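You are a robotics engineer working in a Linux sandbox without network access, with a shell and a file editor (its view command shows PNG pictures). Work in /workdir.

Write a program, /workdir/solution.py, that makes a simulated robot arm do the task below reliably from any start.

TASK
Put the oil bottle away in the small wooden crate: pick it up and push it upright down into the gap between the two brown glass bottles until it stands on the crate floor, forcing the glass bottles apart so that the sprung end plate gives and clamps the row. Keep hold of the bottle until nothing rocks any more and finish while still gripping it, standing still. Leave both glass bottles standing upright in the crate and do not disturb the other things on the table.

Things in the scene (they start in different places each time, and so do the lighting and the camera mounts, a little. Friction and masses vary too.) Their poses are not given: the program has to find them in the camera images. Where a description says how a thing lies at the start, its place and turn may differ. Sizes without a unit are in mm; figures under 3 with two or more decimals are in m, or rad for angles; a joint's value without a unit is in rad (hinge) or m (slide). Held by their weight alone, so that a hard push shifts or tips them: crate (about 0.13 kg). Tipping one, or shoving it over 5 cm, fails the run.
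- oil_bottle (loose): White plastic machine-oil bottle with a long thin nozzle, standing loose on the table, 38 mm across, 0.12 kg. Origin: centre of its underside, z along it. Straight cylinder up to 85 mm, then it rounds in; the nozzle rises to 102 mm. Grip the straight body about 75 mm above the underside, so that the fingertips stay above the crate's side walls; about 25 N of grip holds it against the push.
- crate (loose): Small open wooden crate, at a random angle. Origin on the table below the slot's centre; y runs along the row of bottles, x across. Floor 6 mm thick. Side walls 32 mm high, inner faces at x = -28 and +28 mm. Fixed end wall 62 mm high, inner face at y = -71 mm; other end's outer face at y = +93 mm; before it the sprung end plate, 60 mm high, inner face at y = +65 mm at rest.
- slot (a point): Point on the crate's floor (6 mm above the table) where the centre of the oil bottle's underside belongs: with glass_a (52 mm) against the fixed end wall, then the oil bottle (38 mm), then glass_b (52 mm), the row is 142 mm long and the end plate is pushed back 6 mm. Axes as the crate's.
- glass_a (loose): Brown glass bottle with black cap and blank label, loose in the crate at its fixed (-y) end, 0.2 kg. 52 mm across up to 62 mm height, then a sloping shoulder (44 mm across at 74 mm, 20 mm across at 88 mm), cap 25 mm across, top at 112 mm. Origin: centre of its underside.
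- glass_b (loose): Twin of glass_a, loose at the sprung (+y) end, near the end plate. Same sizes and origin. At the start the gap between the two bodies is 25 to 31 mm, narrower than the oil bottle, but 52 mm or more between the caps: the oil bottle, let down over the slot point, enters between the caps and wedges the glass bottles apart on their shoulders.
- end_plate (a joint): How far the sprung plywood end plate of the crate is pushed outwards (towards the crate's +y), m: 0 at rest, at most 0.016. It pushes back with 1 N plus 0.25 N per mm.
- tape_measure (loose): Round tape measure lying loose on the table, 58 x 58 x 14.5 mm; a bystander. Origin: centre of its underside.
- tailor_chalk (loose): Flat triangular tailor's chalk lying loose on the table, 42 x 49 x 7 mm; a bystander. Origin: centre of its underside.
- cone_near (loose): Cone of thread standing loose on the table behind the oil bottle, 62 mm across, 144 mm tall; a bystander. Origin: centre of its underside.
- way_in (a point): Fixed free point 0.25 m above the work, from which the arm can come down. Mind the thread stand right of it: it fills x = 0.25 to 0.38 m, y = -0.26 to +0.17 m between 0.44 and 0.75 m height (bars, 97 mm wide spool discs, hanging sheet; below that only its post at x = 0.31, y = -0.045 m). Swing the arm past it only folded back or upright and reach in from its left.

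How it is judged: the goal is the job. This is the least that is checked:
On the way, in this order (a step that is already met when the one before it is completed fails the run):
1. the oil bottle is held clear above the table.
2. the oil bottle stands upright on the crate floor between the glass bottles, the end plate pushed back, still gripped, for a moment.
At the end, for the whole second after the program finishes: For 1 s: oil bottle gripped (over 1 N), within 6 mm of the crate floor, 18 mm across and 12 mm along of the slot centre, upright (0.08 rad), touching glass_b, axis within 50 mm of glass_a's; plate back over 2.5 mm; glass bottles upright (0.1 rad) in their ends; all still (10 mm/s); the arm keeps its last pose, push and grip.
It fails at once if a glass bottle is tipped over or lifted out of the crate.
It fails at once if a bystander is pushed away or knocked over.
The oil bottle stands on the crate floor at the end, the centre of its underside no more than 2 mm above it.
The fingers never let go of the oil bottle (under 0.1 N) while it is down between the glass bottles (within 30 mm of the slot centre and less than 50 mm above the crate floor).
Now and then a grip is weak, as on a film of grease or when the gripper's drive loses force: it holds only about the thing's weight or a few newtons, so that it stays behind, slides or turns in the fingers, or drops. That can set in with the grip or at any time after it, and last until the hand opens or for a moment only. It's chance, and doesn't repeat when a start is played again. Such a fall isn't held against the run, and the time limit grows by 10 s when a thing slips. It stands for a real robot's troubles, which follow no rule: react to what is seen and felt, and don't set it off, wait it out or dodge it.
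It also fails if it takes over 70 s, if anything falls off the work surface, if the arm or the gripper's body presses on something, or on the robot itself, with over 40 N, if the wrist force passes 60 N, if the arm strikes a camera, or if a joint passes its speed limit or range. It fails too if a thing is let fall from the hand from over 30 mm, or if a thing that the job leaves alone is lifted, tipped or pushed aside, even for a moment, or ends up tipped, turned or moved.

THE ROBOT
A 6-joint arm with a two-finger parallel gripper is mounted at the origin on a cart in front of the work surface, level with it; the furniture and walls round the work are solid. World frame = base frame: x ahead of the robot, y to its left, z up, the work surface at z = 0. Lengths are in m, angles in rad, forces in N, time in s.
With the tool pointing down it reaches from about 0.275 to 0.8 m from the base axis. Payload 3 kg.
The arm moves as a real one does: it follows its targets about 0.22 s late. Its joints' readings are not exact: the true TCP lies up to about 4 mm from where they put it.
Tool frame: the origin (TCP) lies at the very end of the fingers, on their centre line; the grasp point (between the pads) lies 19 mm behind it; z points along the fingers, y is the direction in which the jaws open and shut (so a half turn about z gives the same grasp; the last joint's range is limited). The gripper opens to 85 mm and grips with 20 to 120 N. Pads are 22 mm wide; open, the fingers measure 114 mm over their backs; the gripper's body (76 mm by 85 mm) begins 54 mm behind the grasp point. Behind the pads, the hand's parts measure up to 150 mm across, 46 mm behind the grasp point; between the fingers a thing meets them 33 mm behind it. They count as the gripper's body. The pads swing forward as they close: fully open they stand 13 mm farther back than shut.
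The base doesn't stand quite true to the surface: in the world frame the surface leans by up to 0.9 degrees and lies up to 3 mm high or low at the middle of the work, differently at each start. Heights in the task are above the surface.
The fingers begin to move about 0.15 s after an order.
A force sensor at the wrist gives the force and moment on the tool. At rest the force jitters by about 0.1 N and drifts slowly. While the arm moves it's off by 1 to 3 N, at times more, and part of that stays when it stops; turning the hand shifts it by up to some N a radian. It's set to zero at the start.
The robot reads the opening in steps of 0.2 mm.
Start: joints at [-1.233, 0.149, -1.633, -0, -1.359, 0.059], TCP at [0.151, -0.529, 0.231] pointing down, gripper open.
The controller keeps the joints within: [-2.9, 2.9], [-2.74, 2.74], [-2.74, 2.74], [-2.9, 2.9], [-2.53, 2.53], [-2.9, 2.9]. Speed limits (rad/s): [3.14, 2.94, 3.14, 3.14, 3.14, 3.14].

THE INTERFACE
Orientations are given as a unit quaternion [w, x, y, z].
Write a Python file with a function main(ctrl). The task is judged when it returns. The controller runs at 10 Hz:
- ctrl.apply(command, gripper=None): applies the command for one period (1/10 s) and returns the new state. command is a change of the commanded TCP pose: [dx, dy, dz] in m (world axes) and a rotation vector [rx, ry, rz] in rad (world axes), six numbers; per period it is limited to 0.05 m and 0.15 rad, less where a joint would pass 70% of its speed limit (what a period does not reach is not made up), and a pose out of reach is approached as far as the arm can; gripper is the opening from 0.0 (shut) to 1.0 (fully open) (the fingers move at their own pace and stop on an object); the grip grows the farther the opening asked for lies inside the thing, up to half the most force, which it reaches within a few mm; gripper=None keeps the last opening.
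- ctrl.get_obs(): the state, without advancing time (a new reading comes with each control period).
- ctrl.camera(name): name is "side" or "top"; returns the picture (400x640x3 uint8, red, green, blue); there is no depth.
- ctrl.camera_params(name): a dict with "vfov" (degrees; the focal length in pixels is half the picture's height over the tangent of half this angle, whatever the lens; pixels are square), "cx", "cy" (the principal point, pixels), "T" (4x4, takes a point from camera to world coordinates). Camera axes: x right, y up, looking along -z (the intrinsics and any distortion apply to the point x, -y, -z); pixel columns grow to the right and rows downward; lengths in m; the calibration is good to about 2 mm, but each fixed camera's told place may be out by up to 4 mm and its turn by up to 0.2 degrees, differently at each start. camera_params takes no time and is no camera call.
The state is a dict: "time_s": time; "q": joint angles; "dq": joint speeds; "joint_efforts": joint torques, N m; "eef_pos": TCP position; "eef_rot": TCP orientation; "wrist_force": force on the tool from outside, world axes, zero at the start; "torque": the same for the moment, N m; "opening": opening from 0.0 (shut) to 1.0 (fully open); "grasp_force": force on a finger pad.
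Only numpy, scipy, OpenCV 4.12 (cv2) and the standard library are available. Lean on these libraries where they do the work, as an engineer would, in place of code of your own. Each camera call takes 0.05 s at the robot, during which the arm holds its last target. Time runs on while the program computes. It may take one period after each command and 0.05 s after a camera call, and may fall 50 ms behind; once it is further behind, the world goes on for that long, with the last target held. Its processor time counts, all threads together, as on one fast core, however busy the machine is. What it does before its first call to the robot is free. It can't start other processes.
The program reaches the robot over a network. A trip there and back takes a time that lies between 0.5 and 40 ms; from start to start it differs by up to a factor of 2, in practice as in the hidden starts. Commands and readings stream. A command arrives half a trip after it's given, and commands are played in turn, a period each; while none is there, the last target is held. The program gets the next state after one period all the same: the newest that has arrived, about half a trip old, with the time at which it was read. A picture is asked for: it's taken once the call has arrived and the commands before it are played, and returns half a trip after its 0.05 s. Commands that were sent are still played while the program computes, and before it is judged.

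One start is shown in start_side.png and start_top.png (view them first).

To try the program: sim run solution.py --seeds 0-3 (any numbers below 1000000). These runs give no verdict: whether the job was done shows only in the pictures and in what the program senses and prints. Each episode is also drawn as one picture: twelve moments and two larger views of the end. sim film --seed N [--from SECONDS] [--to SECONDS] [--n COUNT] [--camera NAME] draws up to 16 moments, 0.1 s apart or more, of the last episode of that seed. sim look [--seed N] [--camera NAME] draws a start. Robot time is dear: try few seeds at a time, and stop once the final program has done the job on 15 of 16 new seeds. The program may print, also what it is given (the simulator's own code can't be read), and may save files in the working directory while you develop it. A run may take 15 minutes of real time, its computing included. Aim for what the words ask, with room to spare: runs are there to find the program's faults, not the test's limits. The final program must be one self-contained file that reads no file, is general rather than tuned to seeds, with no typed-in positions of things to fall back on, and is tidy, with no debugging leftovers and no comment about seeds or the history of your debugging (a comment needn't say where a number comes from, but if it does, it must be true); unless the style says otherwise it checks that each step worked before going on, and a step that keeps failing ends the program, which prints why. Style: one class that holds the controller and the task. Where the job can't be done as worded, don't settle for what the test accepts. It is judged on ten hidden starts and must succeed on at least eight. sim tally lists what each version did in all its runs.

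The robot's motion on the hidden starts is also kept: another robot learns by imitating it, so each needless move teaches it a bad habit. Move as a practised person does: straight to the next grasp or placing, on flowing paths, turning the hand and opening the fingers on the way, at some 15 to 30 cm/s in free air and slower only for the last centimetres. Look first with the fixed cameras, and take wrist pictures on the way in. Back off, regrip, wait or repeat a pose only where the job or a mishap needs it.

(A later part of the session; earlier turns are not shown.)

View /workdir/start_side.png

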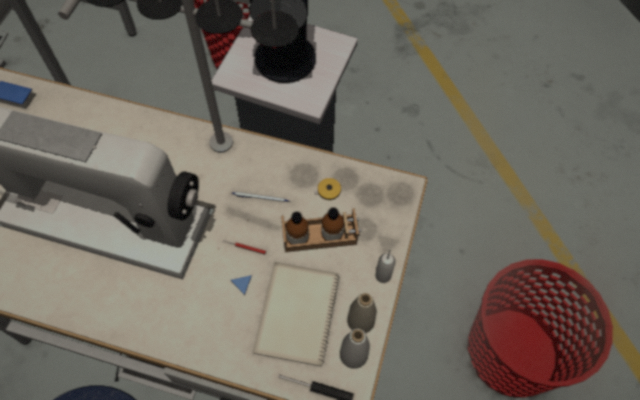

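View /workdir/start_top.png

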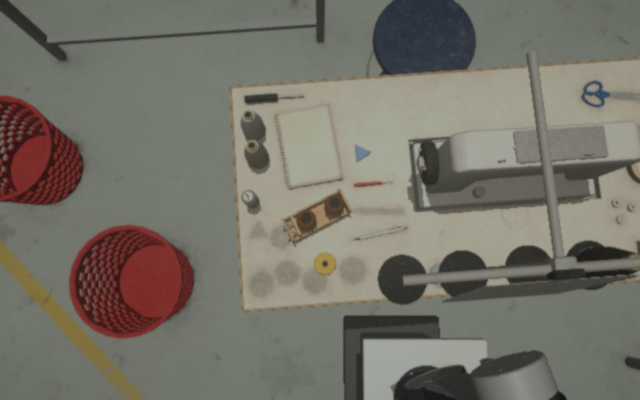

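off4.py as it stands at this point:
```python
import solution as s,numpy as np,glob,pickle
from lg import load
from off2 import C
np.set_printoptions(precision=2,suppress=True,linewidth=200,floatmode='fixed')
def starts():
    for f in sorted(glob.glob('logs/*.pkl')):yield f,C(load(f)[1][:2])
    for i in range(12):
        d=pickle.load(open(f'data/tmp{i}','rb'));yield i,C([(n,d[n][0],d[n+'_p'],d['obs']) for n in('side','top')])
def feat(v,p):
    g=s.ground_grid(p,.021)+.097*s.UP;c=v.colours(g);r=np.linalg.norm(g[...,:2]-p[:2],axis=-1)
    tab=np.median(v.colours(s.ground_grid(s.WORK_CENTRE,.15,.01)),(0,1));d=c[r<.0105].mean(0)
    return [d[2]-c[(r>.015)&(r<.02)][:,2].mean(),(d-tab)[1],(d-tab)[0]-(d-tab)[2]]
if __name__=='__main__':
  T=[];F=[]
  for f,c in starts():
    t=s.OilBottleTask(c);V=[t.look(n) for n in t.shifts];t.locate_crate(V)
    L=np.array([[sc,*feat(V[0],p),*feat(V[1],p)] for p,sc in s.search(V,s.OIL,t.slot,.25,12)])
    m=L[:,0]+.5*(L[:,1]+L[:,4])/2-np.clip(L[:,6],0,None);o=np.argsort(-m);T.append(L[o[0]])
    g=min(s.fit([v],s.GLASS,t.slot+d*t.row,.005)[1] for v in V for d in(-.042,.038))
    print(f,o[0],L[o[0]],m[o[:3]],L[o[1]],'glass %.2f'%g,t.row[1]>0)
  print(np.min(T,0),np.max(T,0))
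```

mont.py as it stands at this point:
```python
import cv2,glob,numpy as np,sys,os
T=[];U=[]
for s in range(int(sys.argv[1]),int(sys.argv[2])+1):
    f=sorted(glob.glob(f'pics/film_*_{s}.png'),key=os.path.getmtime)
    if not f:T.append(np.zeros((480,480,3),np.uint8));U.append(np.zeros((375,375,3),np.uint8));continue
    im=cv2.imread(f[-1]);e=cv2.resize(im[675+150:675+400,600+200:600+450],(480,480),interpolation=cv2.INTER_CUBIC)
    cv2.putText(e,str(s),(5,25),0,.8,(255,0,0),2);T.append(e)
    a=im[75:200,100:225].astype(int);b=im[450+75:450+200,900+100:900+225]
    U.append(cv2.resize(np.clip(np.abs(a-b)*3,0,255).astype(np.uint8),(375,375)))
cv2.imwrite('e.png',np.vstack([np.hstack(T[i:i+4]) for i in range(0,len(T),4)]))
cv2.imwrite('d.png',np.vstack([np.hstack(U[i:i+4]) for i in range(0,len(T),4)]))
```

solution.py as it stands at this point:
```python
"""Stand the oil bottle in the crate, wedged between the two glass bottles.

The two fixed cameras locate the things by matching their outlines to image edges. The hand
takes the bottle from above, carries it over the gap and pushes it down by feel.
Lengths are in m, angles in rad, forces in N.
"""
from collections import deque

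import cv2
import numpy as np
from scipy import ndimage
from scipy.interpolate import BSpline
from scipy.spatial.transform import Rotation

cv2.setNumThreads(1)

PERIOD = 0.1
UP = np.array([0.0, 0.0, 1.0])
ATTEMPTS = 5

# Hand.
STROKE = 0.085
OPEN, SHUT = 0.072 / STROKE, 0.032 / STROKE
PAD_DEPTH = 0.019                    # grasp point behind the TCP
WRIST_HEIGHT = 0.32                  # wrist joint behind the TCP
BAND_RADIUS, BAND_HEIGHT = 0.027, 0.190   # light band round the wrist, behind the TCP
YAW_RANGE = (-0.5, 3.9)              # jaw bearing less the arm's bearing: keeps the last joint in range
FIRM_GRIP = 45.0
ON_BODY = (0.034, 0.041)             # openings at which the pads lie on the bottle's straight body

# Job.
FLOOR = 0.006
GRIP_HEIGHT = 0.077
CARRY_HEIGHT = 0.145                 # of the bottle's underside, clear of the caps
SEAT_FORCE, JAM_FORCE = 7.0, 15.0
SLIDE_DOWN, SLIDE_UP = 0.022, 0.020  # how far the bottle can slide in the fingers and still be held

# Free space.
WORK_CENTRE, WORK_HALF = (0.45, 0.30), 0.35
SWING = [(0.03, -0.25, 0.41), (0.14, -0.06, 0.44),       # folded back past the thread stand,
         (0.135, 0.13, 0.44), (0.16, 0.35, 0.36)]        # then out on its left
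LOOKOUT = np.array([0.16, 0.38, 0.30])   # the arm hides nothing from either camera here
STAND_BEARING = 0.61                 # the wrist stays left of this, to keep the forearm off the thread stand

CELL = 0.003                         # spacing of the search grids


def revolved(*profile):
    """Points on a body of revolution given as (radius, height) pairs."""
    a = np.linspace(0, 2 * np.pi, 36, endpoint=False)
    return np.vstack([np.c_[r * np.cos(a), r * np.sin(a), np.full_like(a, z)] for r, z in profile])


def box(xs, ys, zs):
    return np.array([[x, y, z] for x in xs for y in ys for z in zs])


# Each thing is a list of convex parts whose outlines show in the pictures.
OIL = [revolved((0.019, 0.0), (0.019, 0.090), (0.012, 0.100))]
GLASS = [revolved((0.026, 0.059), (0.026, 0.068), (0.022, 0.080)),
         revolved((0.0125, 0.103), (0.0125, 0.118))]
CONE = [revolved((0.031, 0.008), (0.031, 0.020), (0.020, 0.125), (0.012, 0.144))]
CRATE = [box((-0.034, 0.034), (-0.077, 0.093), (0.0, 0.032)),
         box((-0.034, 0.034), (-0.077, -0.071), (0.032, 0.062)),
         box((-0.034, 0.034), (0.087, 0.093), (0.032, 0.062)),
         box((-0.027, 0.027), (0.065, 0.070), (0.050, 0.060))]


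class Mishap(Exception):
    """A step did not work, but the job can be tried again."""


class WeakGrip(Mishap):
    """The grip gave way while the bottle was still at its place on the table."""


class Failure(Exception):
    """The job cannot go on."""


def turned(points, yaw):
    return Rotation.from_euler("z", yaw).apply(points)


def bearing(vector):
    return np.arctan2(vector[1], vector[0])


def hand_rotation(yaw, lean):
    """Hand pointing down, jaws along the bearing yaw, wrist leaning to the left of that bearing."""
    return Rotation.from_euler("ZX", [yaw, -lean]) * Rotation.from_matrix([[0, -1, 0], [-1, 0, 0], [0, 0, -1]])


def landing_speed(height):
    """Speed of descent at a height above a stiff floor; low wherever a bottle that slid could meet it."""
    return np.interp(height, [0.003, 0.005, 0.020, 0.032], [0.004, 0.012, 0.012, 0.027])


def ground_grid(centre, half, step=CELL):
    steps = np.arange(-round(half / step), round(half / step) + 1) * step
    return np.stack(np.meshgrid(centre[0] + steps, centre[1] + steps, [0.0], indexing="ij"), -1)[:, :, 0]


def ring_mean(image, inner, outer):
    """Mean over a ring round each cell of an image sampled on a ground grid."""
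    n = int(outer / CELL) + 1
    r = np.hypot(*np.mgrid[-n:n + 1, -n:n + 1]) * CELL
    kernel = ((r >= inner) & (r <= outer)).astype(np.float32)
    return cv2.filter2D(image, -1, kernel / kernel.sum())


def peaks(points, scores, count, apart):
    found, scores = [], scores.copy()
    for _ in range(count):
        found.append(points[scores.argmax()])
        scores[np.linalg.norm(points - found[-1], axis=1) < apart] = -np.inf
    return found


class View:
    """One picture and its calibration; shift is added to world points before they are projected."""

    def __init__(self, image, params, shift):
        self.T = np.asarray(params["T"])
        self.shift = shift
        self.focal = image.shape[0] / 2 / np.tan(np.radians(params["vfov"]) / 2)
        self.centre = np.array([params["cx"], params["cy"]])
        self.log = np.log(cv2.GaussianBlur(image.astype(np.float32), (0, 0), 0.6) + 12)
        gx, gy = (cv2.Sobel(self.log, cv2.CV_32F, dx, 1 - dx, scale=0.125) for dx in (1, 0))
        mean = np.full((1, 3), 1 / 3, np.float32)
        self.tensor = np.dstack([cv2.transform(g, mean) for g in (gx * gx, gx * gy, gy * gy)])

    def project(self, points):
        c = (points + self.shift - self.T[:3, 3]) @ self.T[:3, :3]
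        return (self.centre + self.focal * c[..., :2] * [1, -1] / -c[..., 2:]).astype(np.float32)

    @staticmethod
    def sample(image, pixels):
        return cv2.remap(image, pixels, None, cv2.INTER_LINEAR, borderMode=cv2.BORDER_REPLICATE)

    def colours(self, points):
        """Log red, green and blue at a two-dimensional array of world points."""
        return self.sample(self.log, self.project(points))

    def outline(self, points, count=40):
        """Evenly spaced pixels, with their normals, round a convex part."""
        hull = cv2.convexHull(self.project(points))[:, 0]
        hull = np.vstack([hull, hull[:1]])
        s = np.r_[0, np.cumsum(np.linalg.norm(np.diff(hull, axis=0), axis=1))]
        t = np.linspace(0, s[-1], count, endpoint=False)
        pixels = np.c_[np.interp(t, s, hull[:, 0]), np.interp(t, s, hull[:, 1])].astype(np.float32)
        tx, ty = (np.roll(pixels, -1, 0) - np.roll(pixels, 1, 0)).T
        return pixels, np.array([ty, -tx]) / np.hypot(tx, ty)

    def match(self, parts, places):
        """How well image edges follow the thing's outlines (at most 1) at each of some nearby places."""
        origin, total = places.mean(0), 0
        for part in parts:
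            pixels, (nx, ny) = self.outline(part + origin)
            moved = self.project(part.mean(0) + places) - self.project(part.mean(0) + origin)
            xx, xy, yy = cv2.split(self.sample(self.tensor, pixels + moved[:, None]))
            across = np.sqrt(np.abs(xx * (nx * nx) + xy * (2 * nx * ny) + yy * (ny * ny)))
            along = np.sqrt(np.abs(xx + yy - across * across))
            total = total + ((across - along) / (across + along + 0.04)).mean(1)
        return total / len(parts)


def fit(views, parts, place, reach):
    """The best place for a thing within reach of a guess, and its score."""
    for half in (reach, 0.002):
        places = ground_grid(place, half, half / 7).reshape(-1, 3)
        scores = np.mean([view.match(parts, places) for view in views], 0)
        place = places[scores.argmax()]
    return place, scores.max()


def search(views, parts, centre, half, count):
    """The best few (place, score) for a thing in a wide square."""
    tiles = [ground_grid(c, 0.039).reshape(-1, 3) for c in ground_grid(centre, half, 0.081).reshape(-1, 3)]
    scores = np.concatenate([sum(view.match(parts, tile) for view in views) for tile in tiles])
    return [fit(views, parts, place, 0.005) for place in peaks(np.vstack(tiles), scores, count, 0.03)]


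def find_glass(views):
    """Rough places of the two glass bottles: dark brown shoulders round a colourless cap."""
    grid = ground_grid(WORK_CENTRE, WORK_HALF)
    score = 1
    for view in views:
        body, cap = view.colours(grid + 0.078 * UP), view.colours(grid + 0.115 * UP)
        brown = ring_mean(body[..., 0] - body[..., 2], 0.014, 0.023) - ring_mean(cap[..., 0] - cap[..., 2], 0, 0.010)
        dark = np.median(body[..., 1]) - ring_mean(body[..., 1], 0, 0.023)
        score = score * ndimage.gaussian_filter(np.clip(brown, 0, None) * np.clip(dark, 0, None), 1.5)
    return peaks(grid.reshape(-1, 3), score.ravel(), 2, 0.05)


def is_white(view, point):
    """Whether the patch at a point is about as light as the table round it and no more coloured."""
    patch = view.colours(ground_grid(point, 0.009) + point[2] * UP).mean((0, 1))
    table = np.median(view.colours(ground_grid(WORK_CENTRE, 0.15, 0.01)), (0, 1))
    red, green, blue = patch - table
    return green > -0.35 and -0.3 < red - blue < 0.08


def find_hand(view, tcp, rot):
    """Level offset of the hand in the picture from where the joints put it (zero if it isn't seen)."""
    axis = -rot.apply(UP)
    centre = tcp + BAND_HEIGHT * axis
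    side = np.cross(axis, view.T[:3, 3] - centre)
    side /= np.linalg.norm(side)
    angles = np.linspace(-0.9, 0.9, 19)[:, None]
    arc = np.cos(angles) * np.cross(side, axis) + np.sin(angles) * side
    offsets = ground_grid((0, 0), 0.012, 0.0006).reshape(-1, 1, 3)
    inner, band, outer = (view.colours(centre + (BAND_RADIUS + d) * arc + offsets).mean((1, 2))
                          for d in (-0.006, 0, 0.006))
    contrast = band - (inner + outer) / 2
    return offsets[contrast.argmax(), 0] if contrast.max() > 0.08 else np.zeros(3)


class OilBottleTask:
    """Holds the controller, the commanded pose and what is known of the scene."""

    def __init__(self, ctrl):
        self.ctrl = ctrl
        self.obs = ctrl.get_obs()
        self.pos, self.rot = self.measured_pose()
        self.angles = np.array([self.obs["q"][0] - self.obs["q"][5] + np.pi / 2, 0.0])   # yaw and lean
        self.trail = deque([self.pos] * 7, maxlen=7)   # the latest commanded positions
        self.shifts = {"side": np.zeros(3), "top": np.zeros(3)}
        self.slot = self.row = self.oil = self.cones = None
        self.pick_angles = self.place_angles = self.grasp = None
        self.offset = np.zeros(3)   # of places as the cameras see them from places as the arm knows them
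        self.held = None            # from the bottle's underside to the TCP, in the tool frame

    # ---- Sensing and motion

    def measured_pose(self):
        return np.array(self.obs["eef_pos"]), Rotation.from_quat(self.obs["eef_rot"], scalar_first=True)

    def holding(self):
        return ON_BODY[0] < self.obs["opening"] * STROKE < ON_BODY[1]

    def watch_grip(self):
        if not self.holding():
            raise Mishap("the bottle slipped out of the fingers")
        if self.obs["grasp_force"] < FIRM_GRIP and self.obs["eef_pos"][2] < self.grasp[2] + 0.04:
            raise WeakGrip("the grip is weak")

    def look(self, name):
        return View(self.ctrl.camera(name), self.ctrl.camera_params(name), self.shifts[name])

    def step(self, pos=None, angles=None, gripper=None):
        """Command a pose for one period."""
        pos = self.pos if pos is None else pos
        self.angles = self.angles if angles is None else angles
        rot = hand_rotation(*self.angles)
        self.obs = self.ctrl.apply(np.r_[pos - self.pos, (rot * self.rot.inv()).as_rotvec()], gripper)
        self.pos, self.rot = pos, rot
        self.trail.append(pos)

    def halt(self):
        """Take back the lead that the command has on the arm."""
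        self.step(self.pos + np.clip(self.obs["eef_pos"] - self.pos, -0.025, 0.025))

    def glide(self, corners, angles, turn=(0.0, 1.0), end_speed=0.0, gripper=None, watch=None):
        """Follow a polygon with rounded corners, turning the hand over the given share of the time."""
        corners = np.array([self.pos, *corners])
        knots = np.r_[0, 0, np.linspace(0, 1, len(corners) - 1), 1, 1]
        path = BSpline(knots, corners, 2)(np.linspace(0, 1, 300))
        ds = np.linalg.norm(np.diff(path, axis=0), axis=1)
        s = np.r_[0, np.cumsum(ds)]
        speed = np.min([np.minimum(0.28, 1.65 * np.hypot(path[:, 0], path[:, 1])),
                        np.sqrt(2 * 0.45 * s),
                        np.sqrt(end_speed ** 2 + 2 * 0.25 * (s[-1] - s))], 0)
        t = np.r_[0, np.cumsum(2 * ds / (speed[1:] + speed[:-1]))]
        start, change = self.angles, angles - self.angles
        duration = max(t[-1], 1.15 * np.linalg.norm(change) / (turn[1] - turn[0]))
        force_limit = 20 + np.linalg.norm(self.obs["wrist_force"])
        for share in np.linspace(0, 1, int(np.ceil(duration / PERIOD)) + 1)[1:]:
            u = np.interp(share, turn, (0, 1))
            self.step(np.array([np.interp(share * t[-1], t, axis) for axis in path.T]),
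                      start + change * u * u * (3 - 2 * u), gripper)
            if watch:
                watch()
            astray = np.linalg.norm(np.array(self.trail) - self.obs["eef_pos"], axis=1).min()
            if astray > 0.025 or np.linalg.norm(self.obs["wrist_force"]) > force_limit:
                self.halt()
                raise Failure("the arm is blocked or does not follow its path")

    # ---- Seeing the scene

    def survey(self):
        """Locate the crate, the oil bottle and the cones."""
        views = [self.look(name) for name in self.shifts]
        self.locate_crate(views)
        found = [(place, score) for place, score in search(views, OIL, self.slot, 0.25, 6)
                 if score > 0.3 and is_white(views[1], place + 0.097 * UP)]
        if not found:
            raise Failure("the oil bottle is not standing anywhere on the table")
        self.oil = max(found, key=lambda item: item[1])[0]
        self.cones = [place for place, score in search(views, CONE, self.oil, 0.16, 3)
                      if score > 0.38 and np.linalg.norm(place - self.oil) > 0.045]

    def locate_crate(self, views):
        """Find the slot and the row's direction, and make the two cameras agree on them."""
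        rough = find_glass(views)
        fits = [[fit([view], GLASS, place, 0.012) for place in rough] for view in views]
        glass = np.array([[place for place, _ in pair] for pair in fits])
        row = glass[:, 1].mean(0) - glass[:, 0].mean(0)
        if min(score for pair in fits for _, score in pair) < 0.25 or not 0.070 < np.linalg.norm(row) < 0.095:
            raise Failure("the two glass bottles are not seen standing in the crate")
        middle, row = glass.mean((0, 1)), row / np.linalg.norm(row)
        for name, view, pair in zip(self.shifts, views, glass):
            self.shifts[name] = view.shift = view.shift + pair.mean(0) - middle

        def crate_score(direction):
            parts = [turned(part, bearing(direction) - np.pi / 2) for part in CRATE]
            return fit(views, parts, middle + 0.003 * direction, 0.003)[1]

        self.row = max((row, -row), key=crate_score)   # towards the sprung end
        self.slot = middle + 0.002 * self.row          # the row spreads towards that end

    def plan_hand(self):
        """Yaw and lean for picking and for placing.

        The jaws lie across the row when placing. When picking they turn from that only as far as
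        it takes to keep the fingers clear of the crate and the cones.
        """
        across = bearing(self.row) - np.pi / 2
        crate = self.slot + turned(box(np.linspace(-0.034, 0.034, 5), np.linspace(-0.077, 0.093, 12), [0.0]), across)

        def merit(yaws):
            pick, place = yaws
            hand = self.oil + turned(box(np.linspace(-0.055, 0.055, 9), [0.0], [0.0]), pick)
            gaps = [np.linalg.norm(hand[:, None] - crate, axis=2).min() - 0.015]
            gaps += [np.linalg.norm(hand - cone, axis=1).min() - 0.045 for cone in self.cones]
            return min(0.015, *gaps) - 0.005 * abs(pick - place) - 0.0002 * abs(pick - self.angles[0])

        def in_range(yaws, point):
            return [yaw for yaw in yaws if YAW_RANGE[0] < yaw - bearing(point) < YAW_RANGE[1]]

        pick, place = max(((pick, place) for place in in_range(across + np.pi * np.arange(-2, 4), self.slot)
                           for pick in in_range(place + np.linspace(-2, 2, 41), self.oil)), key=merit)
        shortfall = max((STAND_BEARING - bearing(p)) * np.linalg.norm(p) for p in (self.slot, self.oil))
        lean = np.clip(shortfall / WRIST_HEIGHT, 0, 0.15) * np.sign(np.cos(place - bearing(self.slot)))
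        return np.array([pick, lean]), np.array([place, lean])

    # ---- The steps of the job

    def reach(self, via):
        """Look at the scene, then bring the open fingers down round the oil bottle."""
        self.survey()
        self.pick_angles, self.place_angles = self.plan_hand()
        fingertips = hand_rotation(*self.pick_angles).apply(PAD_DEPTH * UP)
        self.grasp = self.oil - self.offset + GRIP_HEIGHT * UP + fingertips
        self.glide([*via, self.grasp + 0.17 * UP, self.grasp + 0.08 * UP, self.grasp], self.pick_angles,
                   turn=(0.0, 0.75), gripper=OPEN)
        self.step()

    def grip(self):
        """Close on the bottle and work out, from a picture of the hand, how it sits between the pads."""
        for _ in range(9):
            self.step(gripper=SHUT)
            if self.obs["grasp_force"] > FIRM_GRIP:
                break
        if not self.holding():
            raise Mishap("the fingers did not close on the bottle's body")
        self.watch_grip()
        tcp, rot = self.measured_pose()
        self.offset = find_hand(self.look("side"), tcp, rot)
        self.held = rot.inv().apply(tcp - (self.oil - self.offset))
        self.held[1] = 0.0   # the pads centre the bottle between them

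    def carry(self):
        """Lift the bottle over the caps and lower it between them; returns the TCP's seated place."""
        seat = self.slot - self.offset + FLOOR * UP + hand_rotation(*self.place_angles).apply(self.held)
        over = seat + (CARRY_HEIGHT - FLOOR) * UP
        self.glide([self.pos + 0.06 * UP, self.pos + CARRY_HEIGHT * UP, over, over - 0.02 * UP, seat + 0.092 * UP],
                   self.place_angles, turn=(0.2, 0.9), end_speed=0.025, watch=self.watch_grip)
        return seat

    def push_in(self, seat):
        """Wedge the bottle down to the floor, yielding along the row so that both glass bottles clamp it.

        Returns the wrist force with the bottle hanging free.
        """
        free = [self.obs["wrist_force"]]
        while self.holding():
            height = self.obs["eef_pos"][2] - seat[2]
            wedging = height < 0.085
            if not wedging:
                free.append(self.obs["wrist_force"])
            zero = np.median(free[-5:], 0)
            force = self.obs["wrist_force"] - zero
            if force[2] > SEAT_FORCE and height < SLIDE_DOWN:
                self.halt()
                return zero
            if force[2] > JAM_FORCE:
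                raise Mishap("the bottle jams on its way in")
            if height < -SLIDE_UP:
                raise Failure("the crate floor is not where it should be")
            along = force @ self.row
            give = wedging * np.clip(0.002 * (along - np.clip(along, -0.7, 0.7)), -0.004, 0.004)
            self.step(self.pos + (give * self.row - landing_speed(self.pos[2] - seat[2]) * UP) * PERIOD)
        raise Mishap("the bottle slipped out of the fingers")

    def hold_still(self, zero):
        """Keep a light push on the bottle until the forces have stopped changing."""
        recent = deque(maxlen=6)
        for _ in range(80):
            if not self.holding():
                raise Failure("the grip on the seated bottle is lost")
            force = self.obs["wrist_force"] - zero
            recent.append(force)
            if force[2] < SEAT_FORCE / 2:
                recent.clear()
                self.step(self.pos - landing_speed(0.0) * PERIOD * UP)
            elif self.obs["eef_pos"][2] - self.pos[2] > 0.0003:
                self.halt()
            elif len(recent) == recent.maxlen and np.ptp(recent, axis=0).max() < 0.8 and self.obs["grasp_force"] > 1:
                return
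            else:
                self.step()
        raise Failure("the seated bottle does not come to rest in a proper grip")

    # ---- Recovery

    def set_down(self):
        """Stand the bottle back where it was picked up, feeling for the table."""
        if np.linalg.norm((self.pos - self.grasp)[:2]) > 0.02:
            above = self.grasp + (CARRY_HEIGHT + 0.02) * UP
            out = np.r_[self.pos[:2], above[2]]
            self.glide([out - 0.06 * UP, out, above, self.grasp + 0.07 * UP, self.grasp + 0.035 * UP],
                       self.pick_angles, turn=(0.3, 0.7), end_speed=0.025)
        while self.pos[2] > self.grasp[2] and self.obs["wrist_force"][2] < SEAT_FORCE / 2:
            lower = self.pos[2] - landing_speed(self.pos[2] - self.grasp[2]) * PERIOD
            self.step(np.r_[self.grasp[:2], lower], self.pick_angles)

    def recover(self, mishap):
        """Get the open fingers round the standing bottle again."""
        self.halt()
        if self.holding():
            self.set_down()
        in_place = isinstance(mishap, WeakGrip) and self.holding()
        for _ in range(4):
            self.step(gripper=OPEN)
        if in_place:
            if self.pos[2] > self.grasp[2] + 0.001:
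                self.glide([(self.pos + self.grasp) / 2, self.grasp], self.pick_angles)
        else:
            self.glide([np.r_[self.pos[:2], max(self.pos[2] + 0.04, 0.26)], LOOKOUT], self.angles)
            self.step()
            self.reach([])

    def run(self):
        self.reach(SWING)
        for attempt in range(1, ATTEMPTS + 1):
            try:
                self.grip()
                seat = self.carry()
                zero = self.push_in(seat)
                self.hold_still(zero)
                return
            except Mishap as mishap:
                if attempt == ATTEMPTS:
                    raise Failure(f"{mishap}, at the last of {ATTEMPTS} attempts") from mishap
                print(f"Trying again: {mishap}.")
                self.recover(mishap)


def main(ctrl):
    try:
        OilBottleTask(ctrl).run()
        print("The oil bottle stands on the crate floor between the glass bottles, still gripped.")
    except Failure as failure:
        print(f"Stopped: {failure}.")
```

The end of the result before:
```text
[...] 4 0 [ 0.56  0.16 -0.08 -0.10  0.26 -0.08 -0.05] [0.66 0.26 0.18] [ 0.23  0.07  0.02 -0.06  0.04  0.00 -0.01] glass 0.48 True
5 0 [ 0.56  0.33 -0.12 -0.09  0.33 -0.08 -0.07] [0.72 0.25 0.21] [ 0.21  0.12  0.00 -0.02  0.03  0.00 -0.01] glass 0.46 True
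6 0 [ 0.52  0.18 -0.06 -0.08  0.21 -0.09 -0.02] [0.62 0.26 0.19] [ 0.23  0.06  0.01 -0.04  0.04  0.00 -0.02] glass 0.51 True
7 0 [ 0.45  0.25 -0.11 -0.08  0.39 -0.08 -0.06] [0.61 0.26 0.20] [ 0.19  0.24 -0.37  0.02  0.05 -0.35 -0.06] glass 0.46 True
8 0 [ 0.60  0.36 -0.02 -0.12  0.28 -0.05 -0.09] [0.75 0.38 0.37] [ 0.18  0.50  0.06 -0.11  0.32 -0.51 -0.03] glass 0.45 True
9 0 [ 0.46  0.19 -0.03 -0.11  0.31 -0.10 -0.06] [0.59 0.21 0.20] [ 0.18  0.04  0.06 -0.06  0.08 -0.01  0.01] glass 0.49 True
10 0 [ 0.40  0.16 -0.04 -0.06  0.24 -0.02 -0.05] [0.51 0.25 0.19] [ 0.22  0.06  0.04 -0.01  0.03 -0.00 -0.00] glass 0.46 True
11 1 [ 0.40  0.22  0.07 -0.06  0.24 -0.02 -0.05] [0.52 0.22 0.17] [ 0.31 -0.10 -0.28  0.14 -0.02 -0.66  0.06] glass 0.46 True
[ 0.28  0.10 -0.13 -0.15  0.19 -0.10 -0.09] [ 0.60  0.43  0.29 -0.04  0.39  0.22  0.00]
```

```bash
cd /workdir; python3 - <<'E'
s=open('solution.py').read()
def rep(a,b):
    global s
    assert s.count(a)==1,a
    s=s.replace(a,b)
def between(a,b,new):
    global s
    i=s.index(a);j=s.index(b,i);s=s[:i]+new+s[j:]
between("def is_white","def find_hand",'''def find_oil(views, centre):
    """Place of the standing oil bottle, or None: its outline, with a white top lighter than its sides."""
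    tables = [np.median(view.colours(ground_grid(WORK_CENTRE, 0.15, 0.01)), (0, 1)) for view in views]
    best, best_score = None, 0.33
    for place, score in search(views, OIL, centre, 0.25, 12):
        grid = ground_grid(place, 0.021)
        radius = np.linalg.norm(grid - place, axis=-1)
        white = []
        for view, table in zip(views, tables):
            colours = view.colours(grid + 0.097 * UP) - table
            red, green, blue = colours[radius < 0.0105].mean(0)
            score += 0.35 * (blue - colours[(radius > 0.015) & (radius < 0.020), 2].mean())
            white.append(green > -0.4 and -0.3 < red - blue < 0.08)
        if all(white) and score > best_score:
            best, best_score = place, score
    return best


''')
between("        found = [(place, score) for place, score in search(views, OIL","\n    def locate_crate",'''        self.oil = find_oil(views, self.slot)
        if self.oil is None:
            raise Failure("the oil bottle is not seen standing on the table")
        self.cones = [place for place, score in search(views, CONE, self.oil, 0.16, 5)
                      if score > 0.3 and np.linalg.norm(place - self.oil) > 0.045
                      and np.linalg.norm(place - self.slot) > 0.08]
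''')
open('solution.py','w').write(s)
E
cat > off5.py <<'E'
from off4 import *
for f,c in starts():
    t=s.OilBottleTask(c);t.survey();V=[t.look(n) for n in t.shifts]
    print(f,t.oil[:2],*t.plan_hand(),[(p[:2],round(float(sc),2),int(1e3*np.linalg.norm(p-t.oil))) for p,sc in s.search(V,s.CONE,t.oil,.16,5) if np.linalg.norm(p-t.oil)>.045 and np.linalg.norm(p-t.slot)>.08 and sc>.26])
E
python3 off5.py | sed 's/array//g'
```

```text
logs/047691.pkl [0.41 0.37] [1.71 0.00] [0.71 0.00] [(([0.60, 0.44]), 0.43, 201)]
logs/068956.pkl [0.47 0.43] [ 2.63 -0.00] [ 3.73 -0.00] [(([0.62, 0.45]), 0.44, 149), (([0.55, 0.44]), 0.28, 76)]
logs/284041.pkl [0.48 0.36] [0.89 0.00] [0.39 0.00] [(([0.62, 0.46]), 0.51, 168), (([0.48, 0.18]), 0.32, 179)]
logs/297813.pkl [0.46 0.37] [1.42 0.00] [0.42 0.00] [(([0.62, 0.45]), 0.54, 176)]
logs/395738.pkl [0.45 0.35] [1.97 0.00] [0.87 0.00] [(([0.60, 0.45]), 0.58, 182), (([0.47, 0.17]), 0.36, 173)]
logs/409489.pkl [0.51 0.40] [0.58 0.04] [0.58 0.04] [(([0.62, 0.45]), 0.5, 123), (([0.70, 0.45]), 0.49, 197)]
logs/426214.pkl [0.49 0.32] [0.08 0.07] [0.48 0.07] [(([0.62, 0.45]), 0.5, 183), (([0.70, 0.45]), 0.52, 244), (([0.48, 0.14]), 0.31, 176)]
logs/438120.pkl [0.48 0.32] [1.31 0.03] [0.31 0.03] [(([0.59, 0.46]), 0.6, 172), (([0.47, 0.18]), 0.35, 141)]
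logs/579079.pkl [0.48 0.32] [2.04 0.15] [0.84 0.15] [(([0.62, 0.45]), 0.57, 189), (([0.32, 0.20]), 0.37, 200)]
logs/611618.pkl [0.46 0.33] [1.31 0.00] [0.61 0.00] [(([0.62, 0.45]), 0.56, 204), (([0.49, 0.13]), 0.33, 200)]
logs/649500.pkl [0.41 0.36] [1.46 0.00] [0.36 0.00] [(([0.62, 0.45]), 0.3, 226)]
logs/682163.pkl [0.45 0.43] [0.39 0.00] [0.39 0.00] [(([0.62, 0.45]), 0.49, 177)]
logs/747346.pkl [0.47 0.42] [ 3.00 -0.00] [ 3.50 -0.00] [(([0.62, 0.45]), 0.5, 159)]
logs/753425.pkl [0.48 0.40] [1.48 0.00] [0.58 0.00] [(([0.61, 0.45]), 0.58, 135), (([0.32, 0.22]), 0.36, 239), (([0.69, 0.45]), 0.43, 213)]
logs/839725.pkl [0.49 0.33] [0.99 0.03] [0.99 0.03] [(([0.59, 0.44]), 0.58, 140), (([0.49, 0.18]), 0.36, 152), (([0.70, 0.45]), 0.48, 239)]
logs/937804.pkl [0.43 0.39] [0.64 0.15] [0.84 0.15] [(([0.63, 0.44]), 0.42, 198)]
logs/962246.pkl [0.44 0.42] [0.34 0.00] [0.34 0.00] [(([0.61, 0.44]), 0.57, 169)]
logs/994429.pkl [0.48 0.46] [0.70 0.05] [0.70 0.05] [(([0.62, 0.44]), 0.52, 144)]
0 [0.49 0.32] [0.33 0.07] [0.33 0.07] [(([0.60, 0.44]), 0.56, 164), (([0.48, 0.18]), 0.35, 136), (([0.70, 0.45]), 0.49, 248)]
1 [0.47 0.44] [0.75 0.00] [0.75 0.00] [(([0.62, 0.44]), 0.52, 154)]
2 [0.50 0.45] [1.05 0.05] [1.05 0.05] [(([0.58, 0.43]), 0.59, 90), (([0.70, 0.45]), 0.52, 202)]
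3 [0.54 0.42] [0.98 0.00] [0.38 0.00] [(([0.63, 0.45]), 0.51, 95), (([0.70, 0.45]), 0.44, 168), (([0.49, 0.22]), 0.38, 206)]
4 [0.54 0.44] [0.95 0.00] [0.35 0.00] [(([0.70, 0.45]), 0.55, 160), (([0.62, 0.44]), 0.53, 83)]
5 [0.48 0.38] [0.54 0.00] [0.54 0.00] [(([0.60, 0.44]), 0.61, 128), (([0.49, 0.17]), 0.36, 207), (([0.69, 0.45]), 0.38, 218)]
6 [0.44 0.44] [1.42 0.00] [0.62 0.00] [(([0.61, 0.44]), 0.6, 170)]
7 [0.40 0.37] [1.76 0.00] [0.96 0.00] [(([0.48, 0.19]), 0.36, 190)]
8 [0.49 0.36] [ 2.70 -0.15] [ 3.60 -0.15] [(([0.62, 0.45]), 0.53, 155), (([0.33, 0.26]), 0.4, 191), (([0.70, 0.45]), 0.52, 225)]
9 [0.42 0.42] [0.96 0.00] [0.96 0.00] [(([0.59, 0.43]), 0.61, 176)]
10 [0.45 0.36] [0.83 0.00] [0.43 0.00] [(([0.62, 0.45]), 0.47, 195), (([0.47, 0.18]), 0.34, 182)]
11 [0.44 0.30] [1.09 0.01] [0.29 0.01] [(([0.62, 0.44]), 0.49, 230), (([0.49, 0.14]), 0.3, 172)]
```

```bash
cd /workdir; sim run solution.py --seeds 111,200-207 | sed 's/(forces smoothed.*limit)//' | grep -v -e printed: -e drawn
```

```text
seed 111: ran (16.28 s, 0.22 s of it while the program computed)
  peaks : {'wrist_N': 13.9, 'joint_speed': 0.62}
    The oil bottle stands on the crate floor between the glass bottles, still gripped.
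seed 200: ran (17.66 s, 0.22 s of it while the program computed)
  peaks : {'wrist_N': 14.47, 'joint_speed': 0.53}
    The oil bottle stands on the crate floor between the glass bottles, still gripped.
seed 201: ran (18.31 s, 0.19 s of it while the program computed)
  peaks : {'wrist_N': 16.22, 'joint_speed': 0.56}
    Trying again: the grip is weak.
    The oil bottle stands on the crate floor between the glass bottles, still gripped.
seed 202: ran (16.93 s, 0.2 s of it while the program computed)
  peaks : {'wrist_N': 14.14, 'joint_speed': 0.56}
    The oil bottle stands on the crate floor between the glass bottles, still gripped.
seed 203: ran (16.7 s, 0.2 s of it while the program computed)
  peaks : {'wrist_N': 12.34, 'joint_speed': 0.53}
    The oil bottle stands on the crate floor between the glass bottles, still gripped.
seed 204: ran (16.86 s, 0.21 s of it while the program computed)
  peaks : {'wrist_N': 12.73, 'joint_speed': 0.51}
    The oil bottle stands on the crate floor between the glass bottles, still gripped.
seed 205: ran (16.61 s, 0.22 s of it while the program computed)
  peaks : {'wrist_N': 18.3, 'joint_speed': 0.53}
    The oil bottle stands on the crate floor between the glass bottles, still gripped.
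seed 206: ran (18.03 s, 0.22 s of it while the program computed)
  peaks : {'wrist_N': 22.08, 'joint_speed': 0.53}
    Trying again: the grip is weak.
    The oil bottle stands on the crate floor between the glass bottles, still gripped.
seed 207: ran (16.59 s, 0.19 s of it while the program computed)
  peaks : {'wrist_N': 15.46, 'joint_speed': 0.52}
    The oil bottle stands on the crate floor between the glass bottles, still gripped.
9 run
```

```bash
cd /workdir; sim run solution.py --seeds 208-215 | sed 's/(forces smoothed.*limit)//' | grep -v -e printed: -e drawn; python3 mont.py 200 215; sim tally | tail -20
```

View /workdir/e.png

View /workdir/d.png

```text
seed 208: ran (18.85 s, 0.22 s of it while the program computed)
  peaks : {'wrist_N': 15.3, 'joint_speed': 0.59}
    Trying again: the grip is weak.
    The oil bottle stands on the crate floor between the glass bottles, still gripped.
seed 209: ran (16.55 s, 0.21 s of it while the program computed)
  peaks : {'wrist_N': 13.49, 'joint_speed': 0.52}
    The oil bottle stands on the crate floor between the glass bottles, still gripped.
seed 210: ran (16.67 s, 0.22 s of it while the program computed)
  peaks : {'wrist_N': 12.67, 'joint_speed': 0.53}
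    The oil bottle stands on the crate floor between the glass bottles, still gripped.
seed 211: ran (16.69 s, 0.2 s of it while the program computed)
  peaks : {'wrist_N': 17.42, 'joint_speed': 0.53}
    The oil bottle stands on the crate floor between the glass bottles, still gripped.
seed 212: ran (16.87 s, 0.21 s of it while the program computed)
  peaks : {'wrist_N': 13.5, 'joint_speed': 0.53}
    The oil bottle stands on the crate floor between the glass bottles, still gripped.
seed 213: ran (18.04 s, 0.21 s of it while the program computed)
  peaks : {'wrist_N': 16.51, 'joint_speed': 0.53}
    Trying again: the grip is weak.
    The oil bottle stands on the crate floor between the glass bottles, still gripped.
seed 214: ran (19.15 s, 0.22 s of it while the program computed)
  peaks : {'wrist_N': 12.77, 'joint_speed': 0.52}
    The oil bottle stands on the crate floor between the glass bottles, still gripped.
seed 215: ran (16.07 s, 0.22 s of it while the program computed)
  peaks : {'wrist_N': 14.78, 'joint_speed': 0.53}
    The oil bottle stands on the crate floor between the glass bottles, still gripped.
8 run
versions 1-1: 1 runs
version 2, grab.py: 11 runs, on seeds 1-11; peak wrist force 0 N, highest fall 0 mm, largest shift of a thing to be left alone 0 mm
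version 3, ident.py: 1 runs, on seeds 0; peak wrist force 2 N, highest fall 0 mm, largest shift of a thing to be left alone 0 mm
version 4, t1.py: 1 runs, on seeds 0; peak wrist force 1 N, highest fall 0 mm, largest shift of a thing to be left alone 0 mm
version 5, t2.py: 1 runs, on seeds 0; peak wrist force 61 N, highest fall 0 mm, largest shift of a thing to be left alone 0 mm
version 6, dev.py: 6 runs, on seeds 0-5; peak wrist force 16 N, highest fall 0 mm, largest shift of a thing to be left alone 0 mm
version 7, dev.py: 8 runs, on seeds 12-19; peak wrist force 66 N, highest fall 0 mm, largest shift of a thing to be left alone 0 mm
version 8, dev.py: 10 runs, on seeds 17,20-28; peak wrist force 22 N, highest fall 0 mm, largest shift of a thing to be left alone 0 mm
version 9, devf.py: 5 runs, on seeds 20-24; peak wrist force 36 N, highest fall 0 mm, largest shift of a thing to be left alone 0 mm
version 10, devf.py: 2 runs, on seeds 23-24; peak wrist force 52 N, highest fall 0 mm, largest shift of a thing to be left alone 0 mm
version 11, solution.py: 16 runs, on seeds 100-115; peak wrist force 21 N, highest fall 0 mm, largest shift of a thing to be left alone 0 mm
version 12, dev.py: 1 runs, on seeds 111; peak wrist force 0 N, highest fall 0 mm, largest shift of a thing to be left alone 0 mm
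version 13, solution.py as it stands: 17 runs, on seeds 111,200-215; peak wrist force 22 N, highest fall 0 mm, largest shift of a thing to be left alone 0 mm
```

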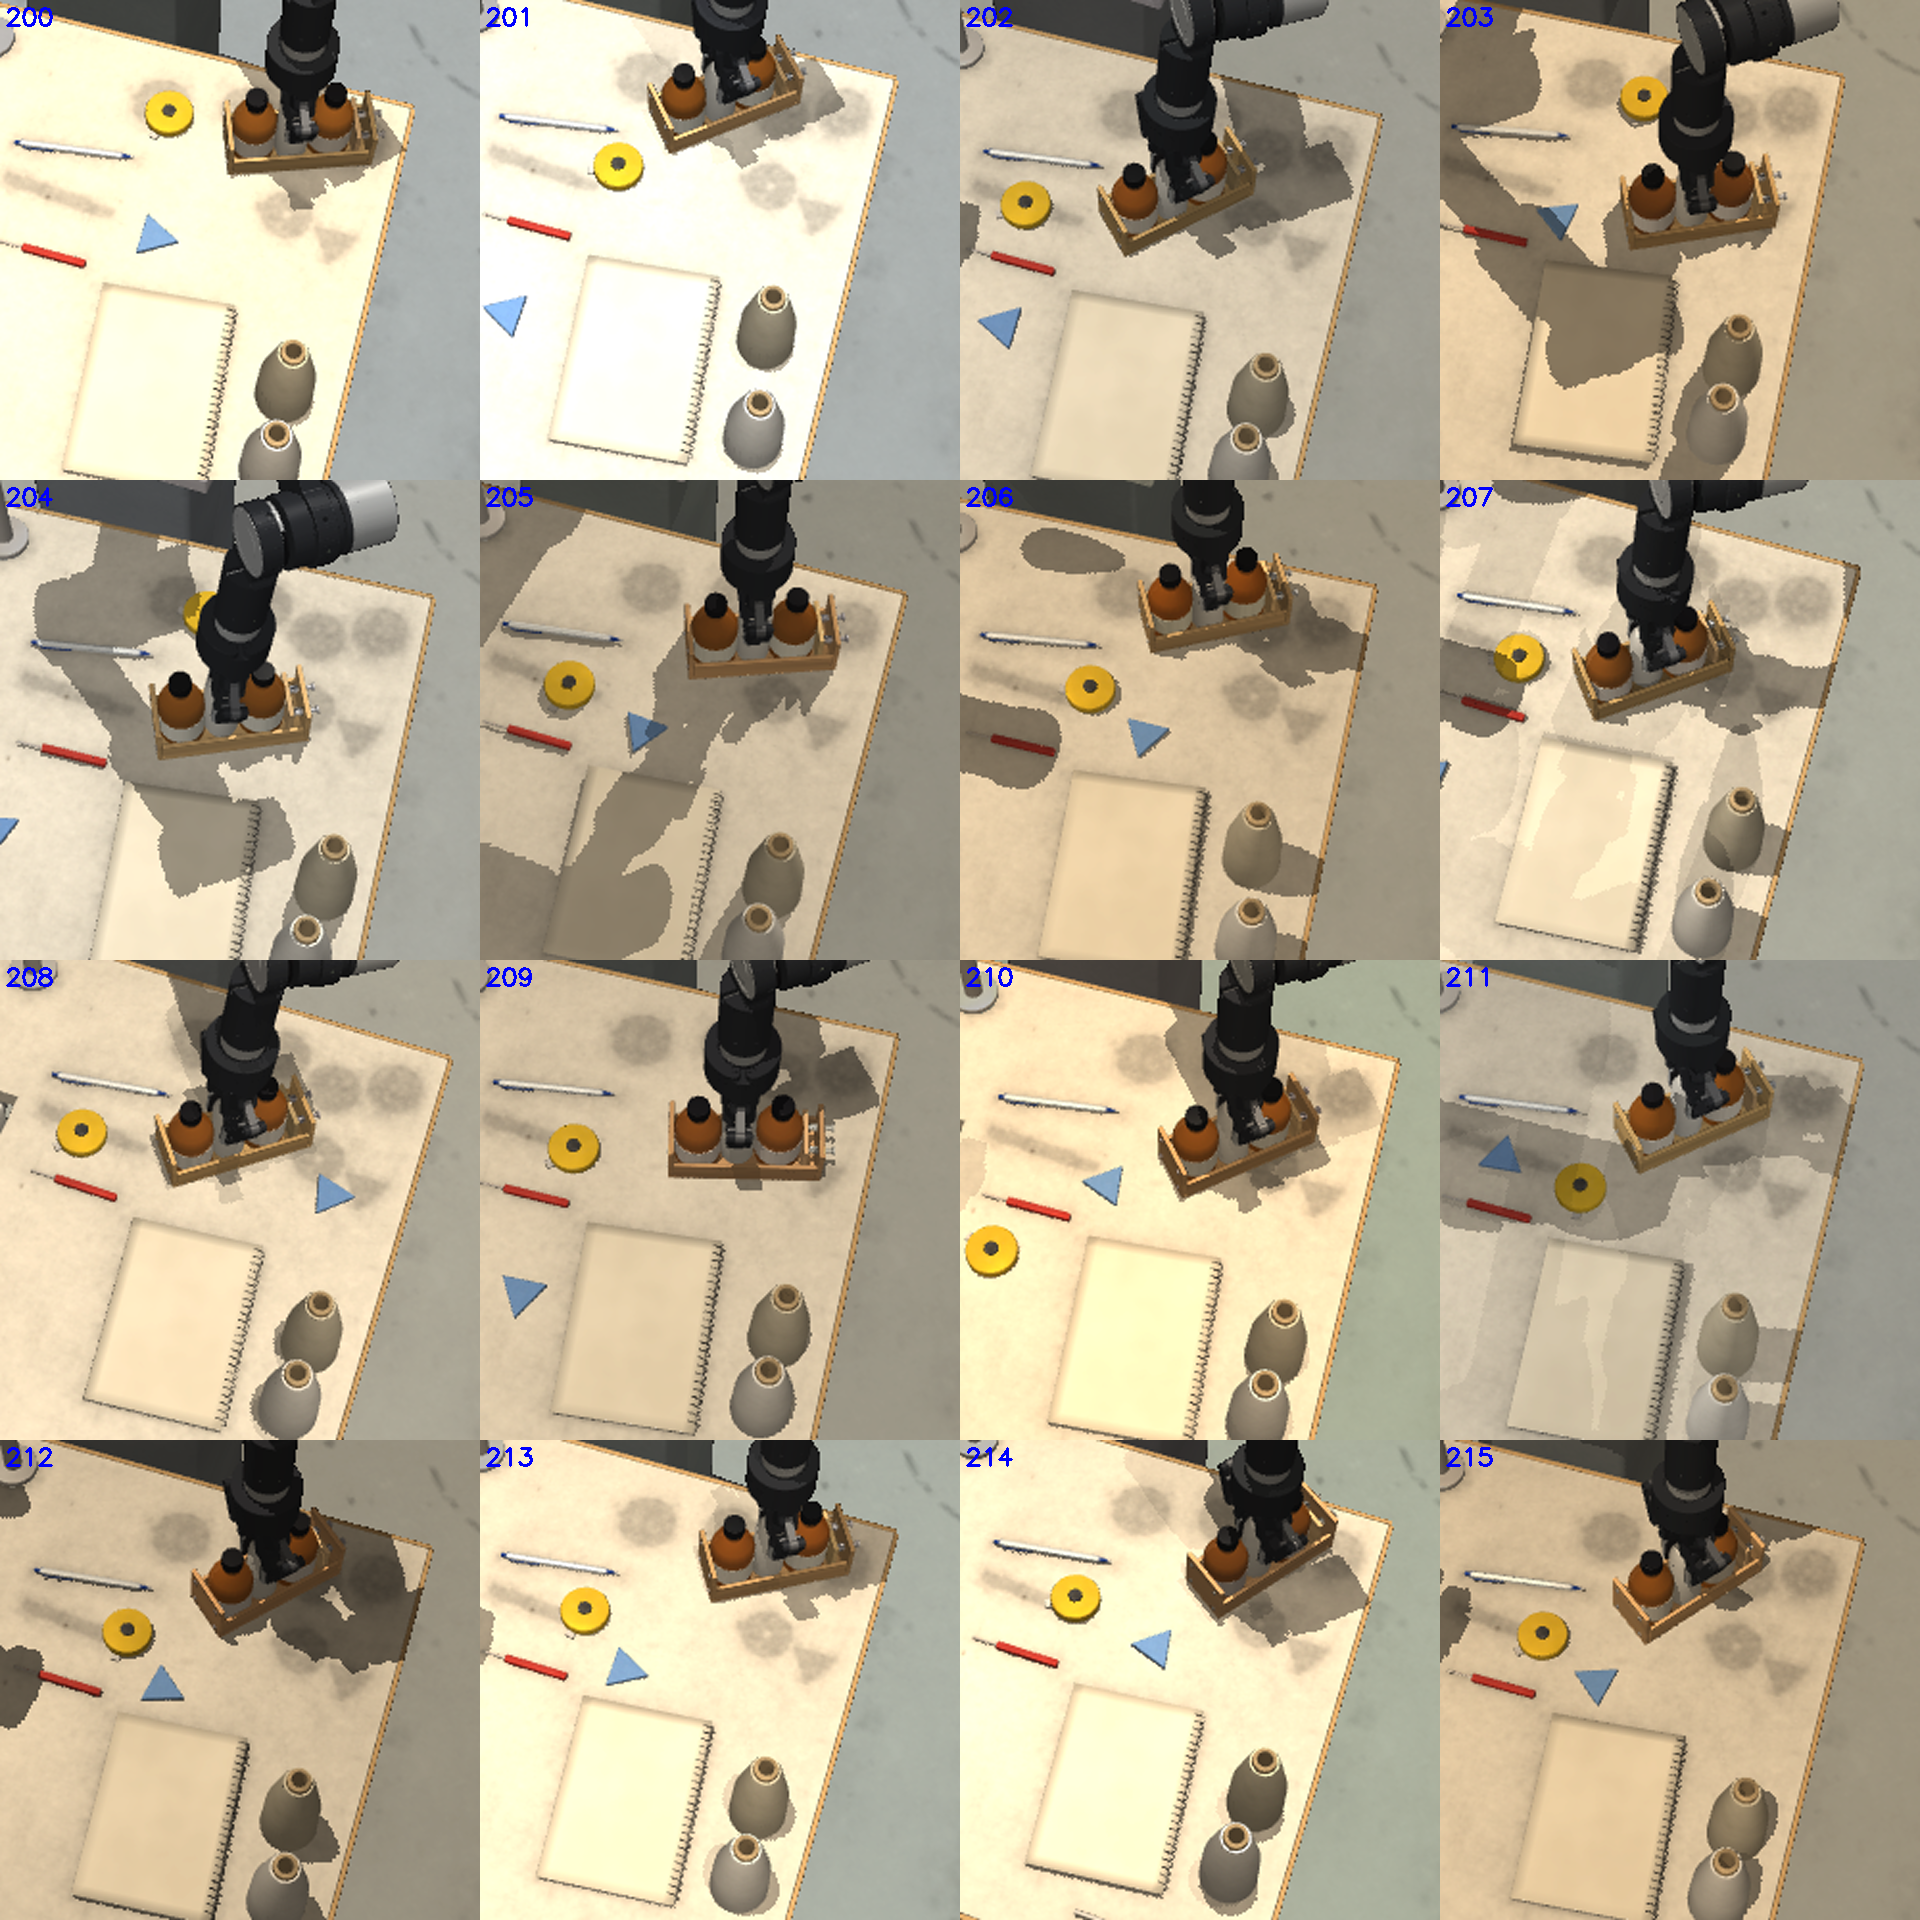

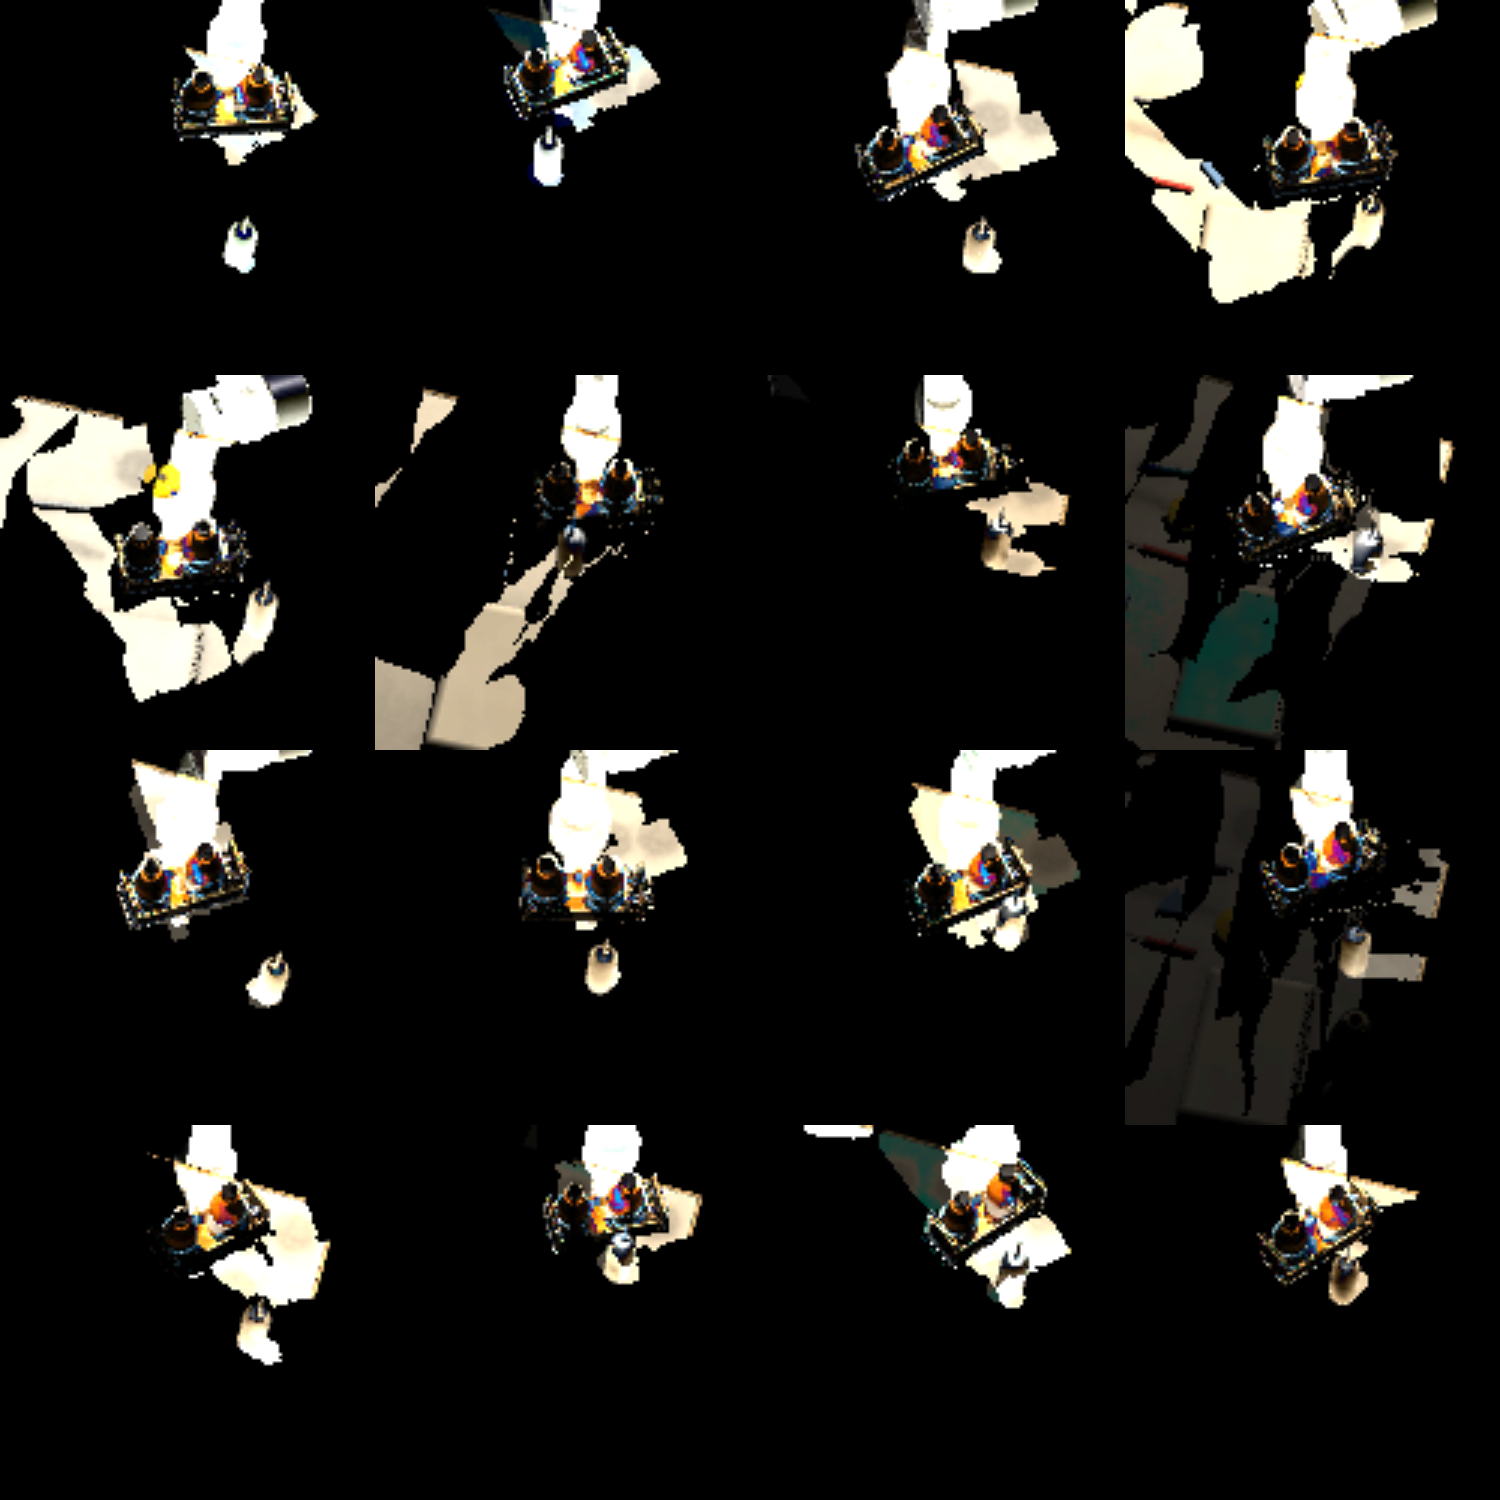

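```bash
cd /workdir; grep -n -i -E "dbg|seed|open\(|pickle" solution.py; awk 'length>120' solution.py; wc -l solution.py; sim film --seed 214 --from 13 --to 19 --n 6
```

```text
484 solution.py
picture: /workdir/pics/part_1_214.png
```

View /workdir/pics/part_1_214.png

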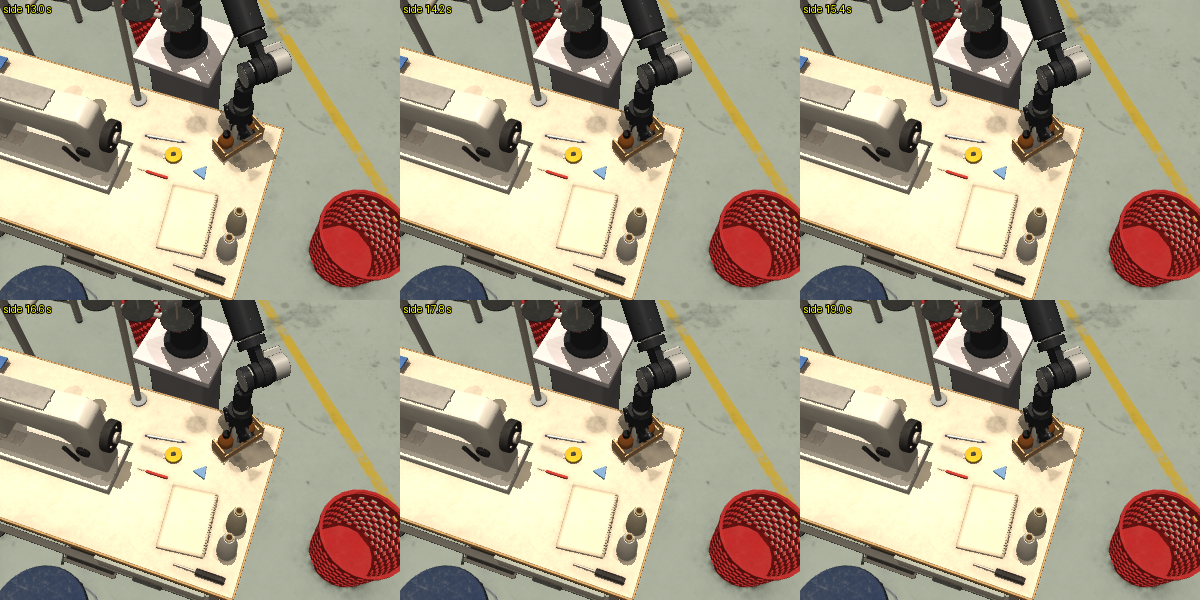

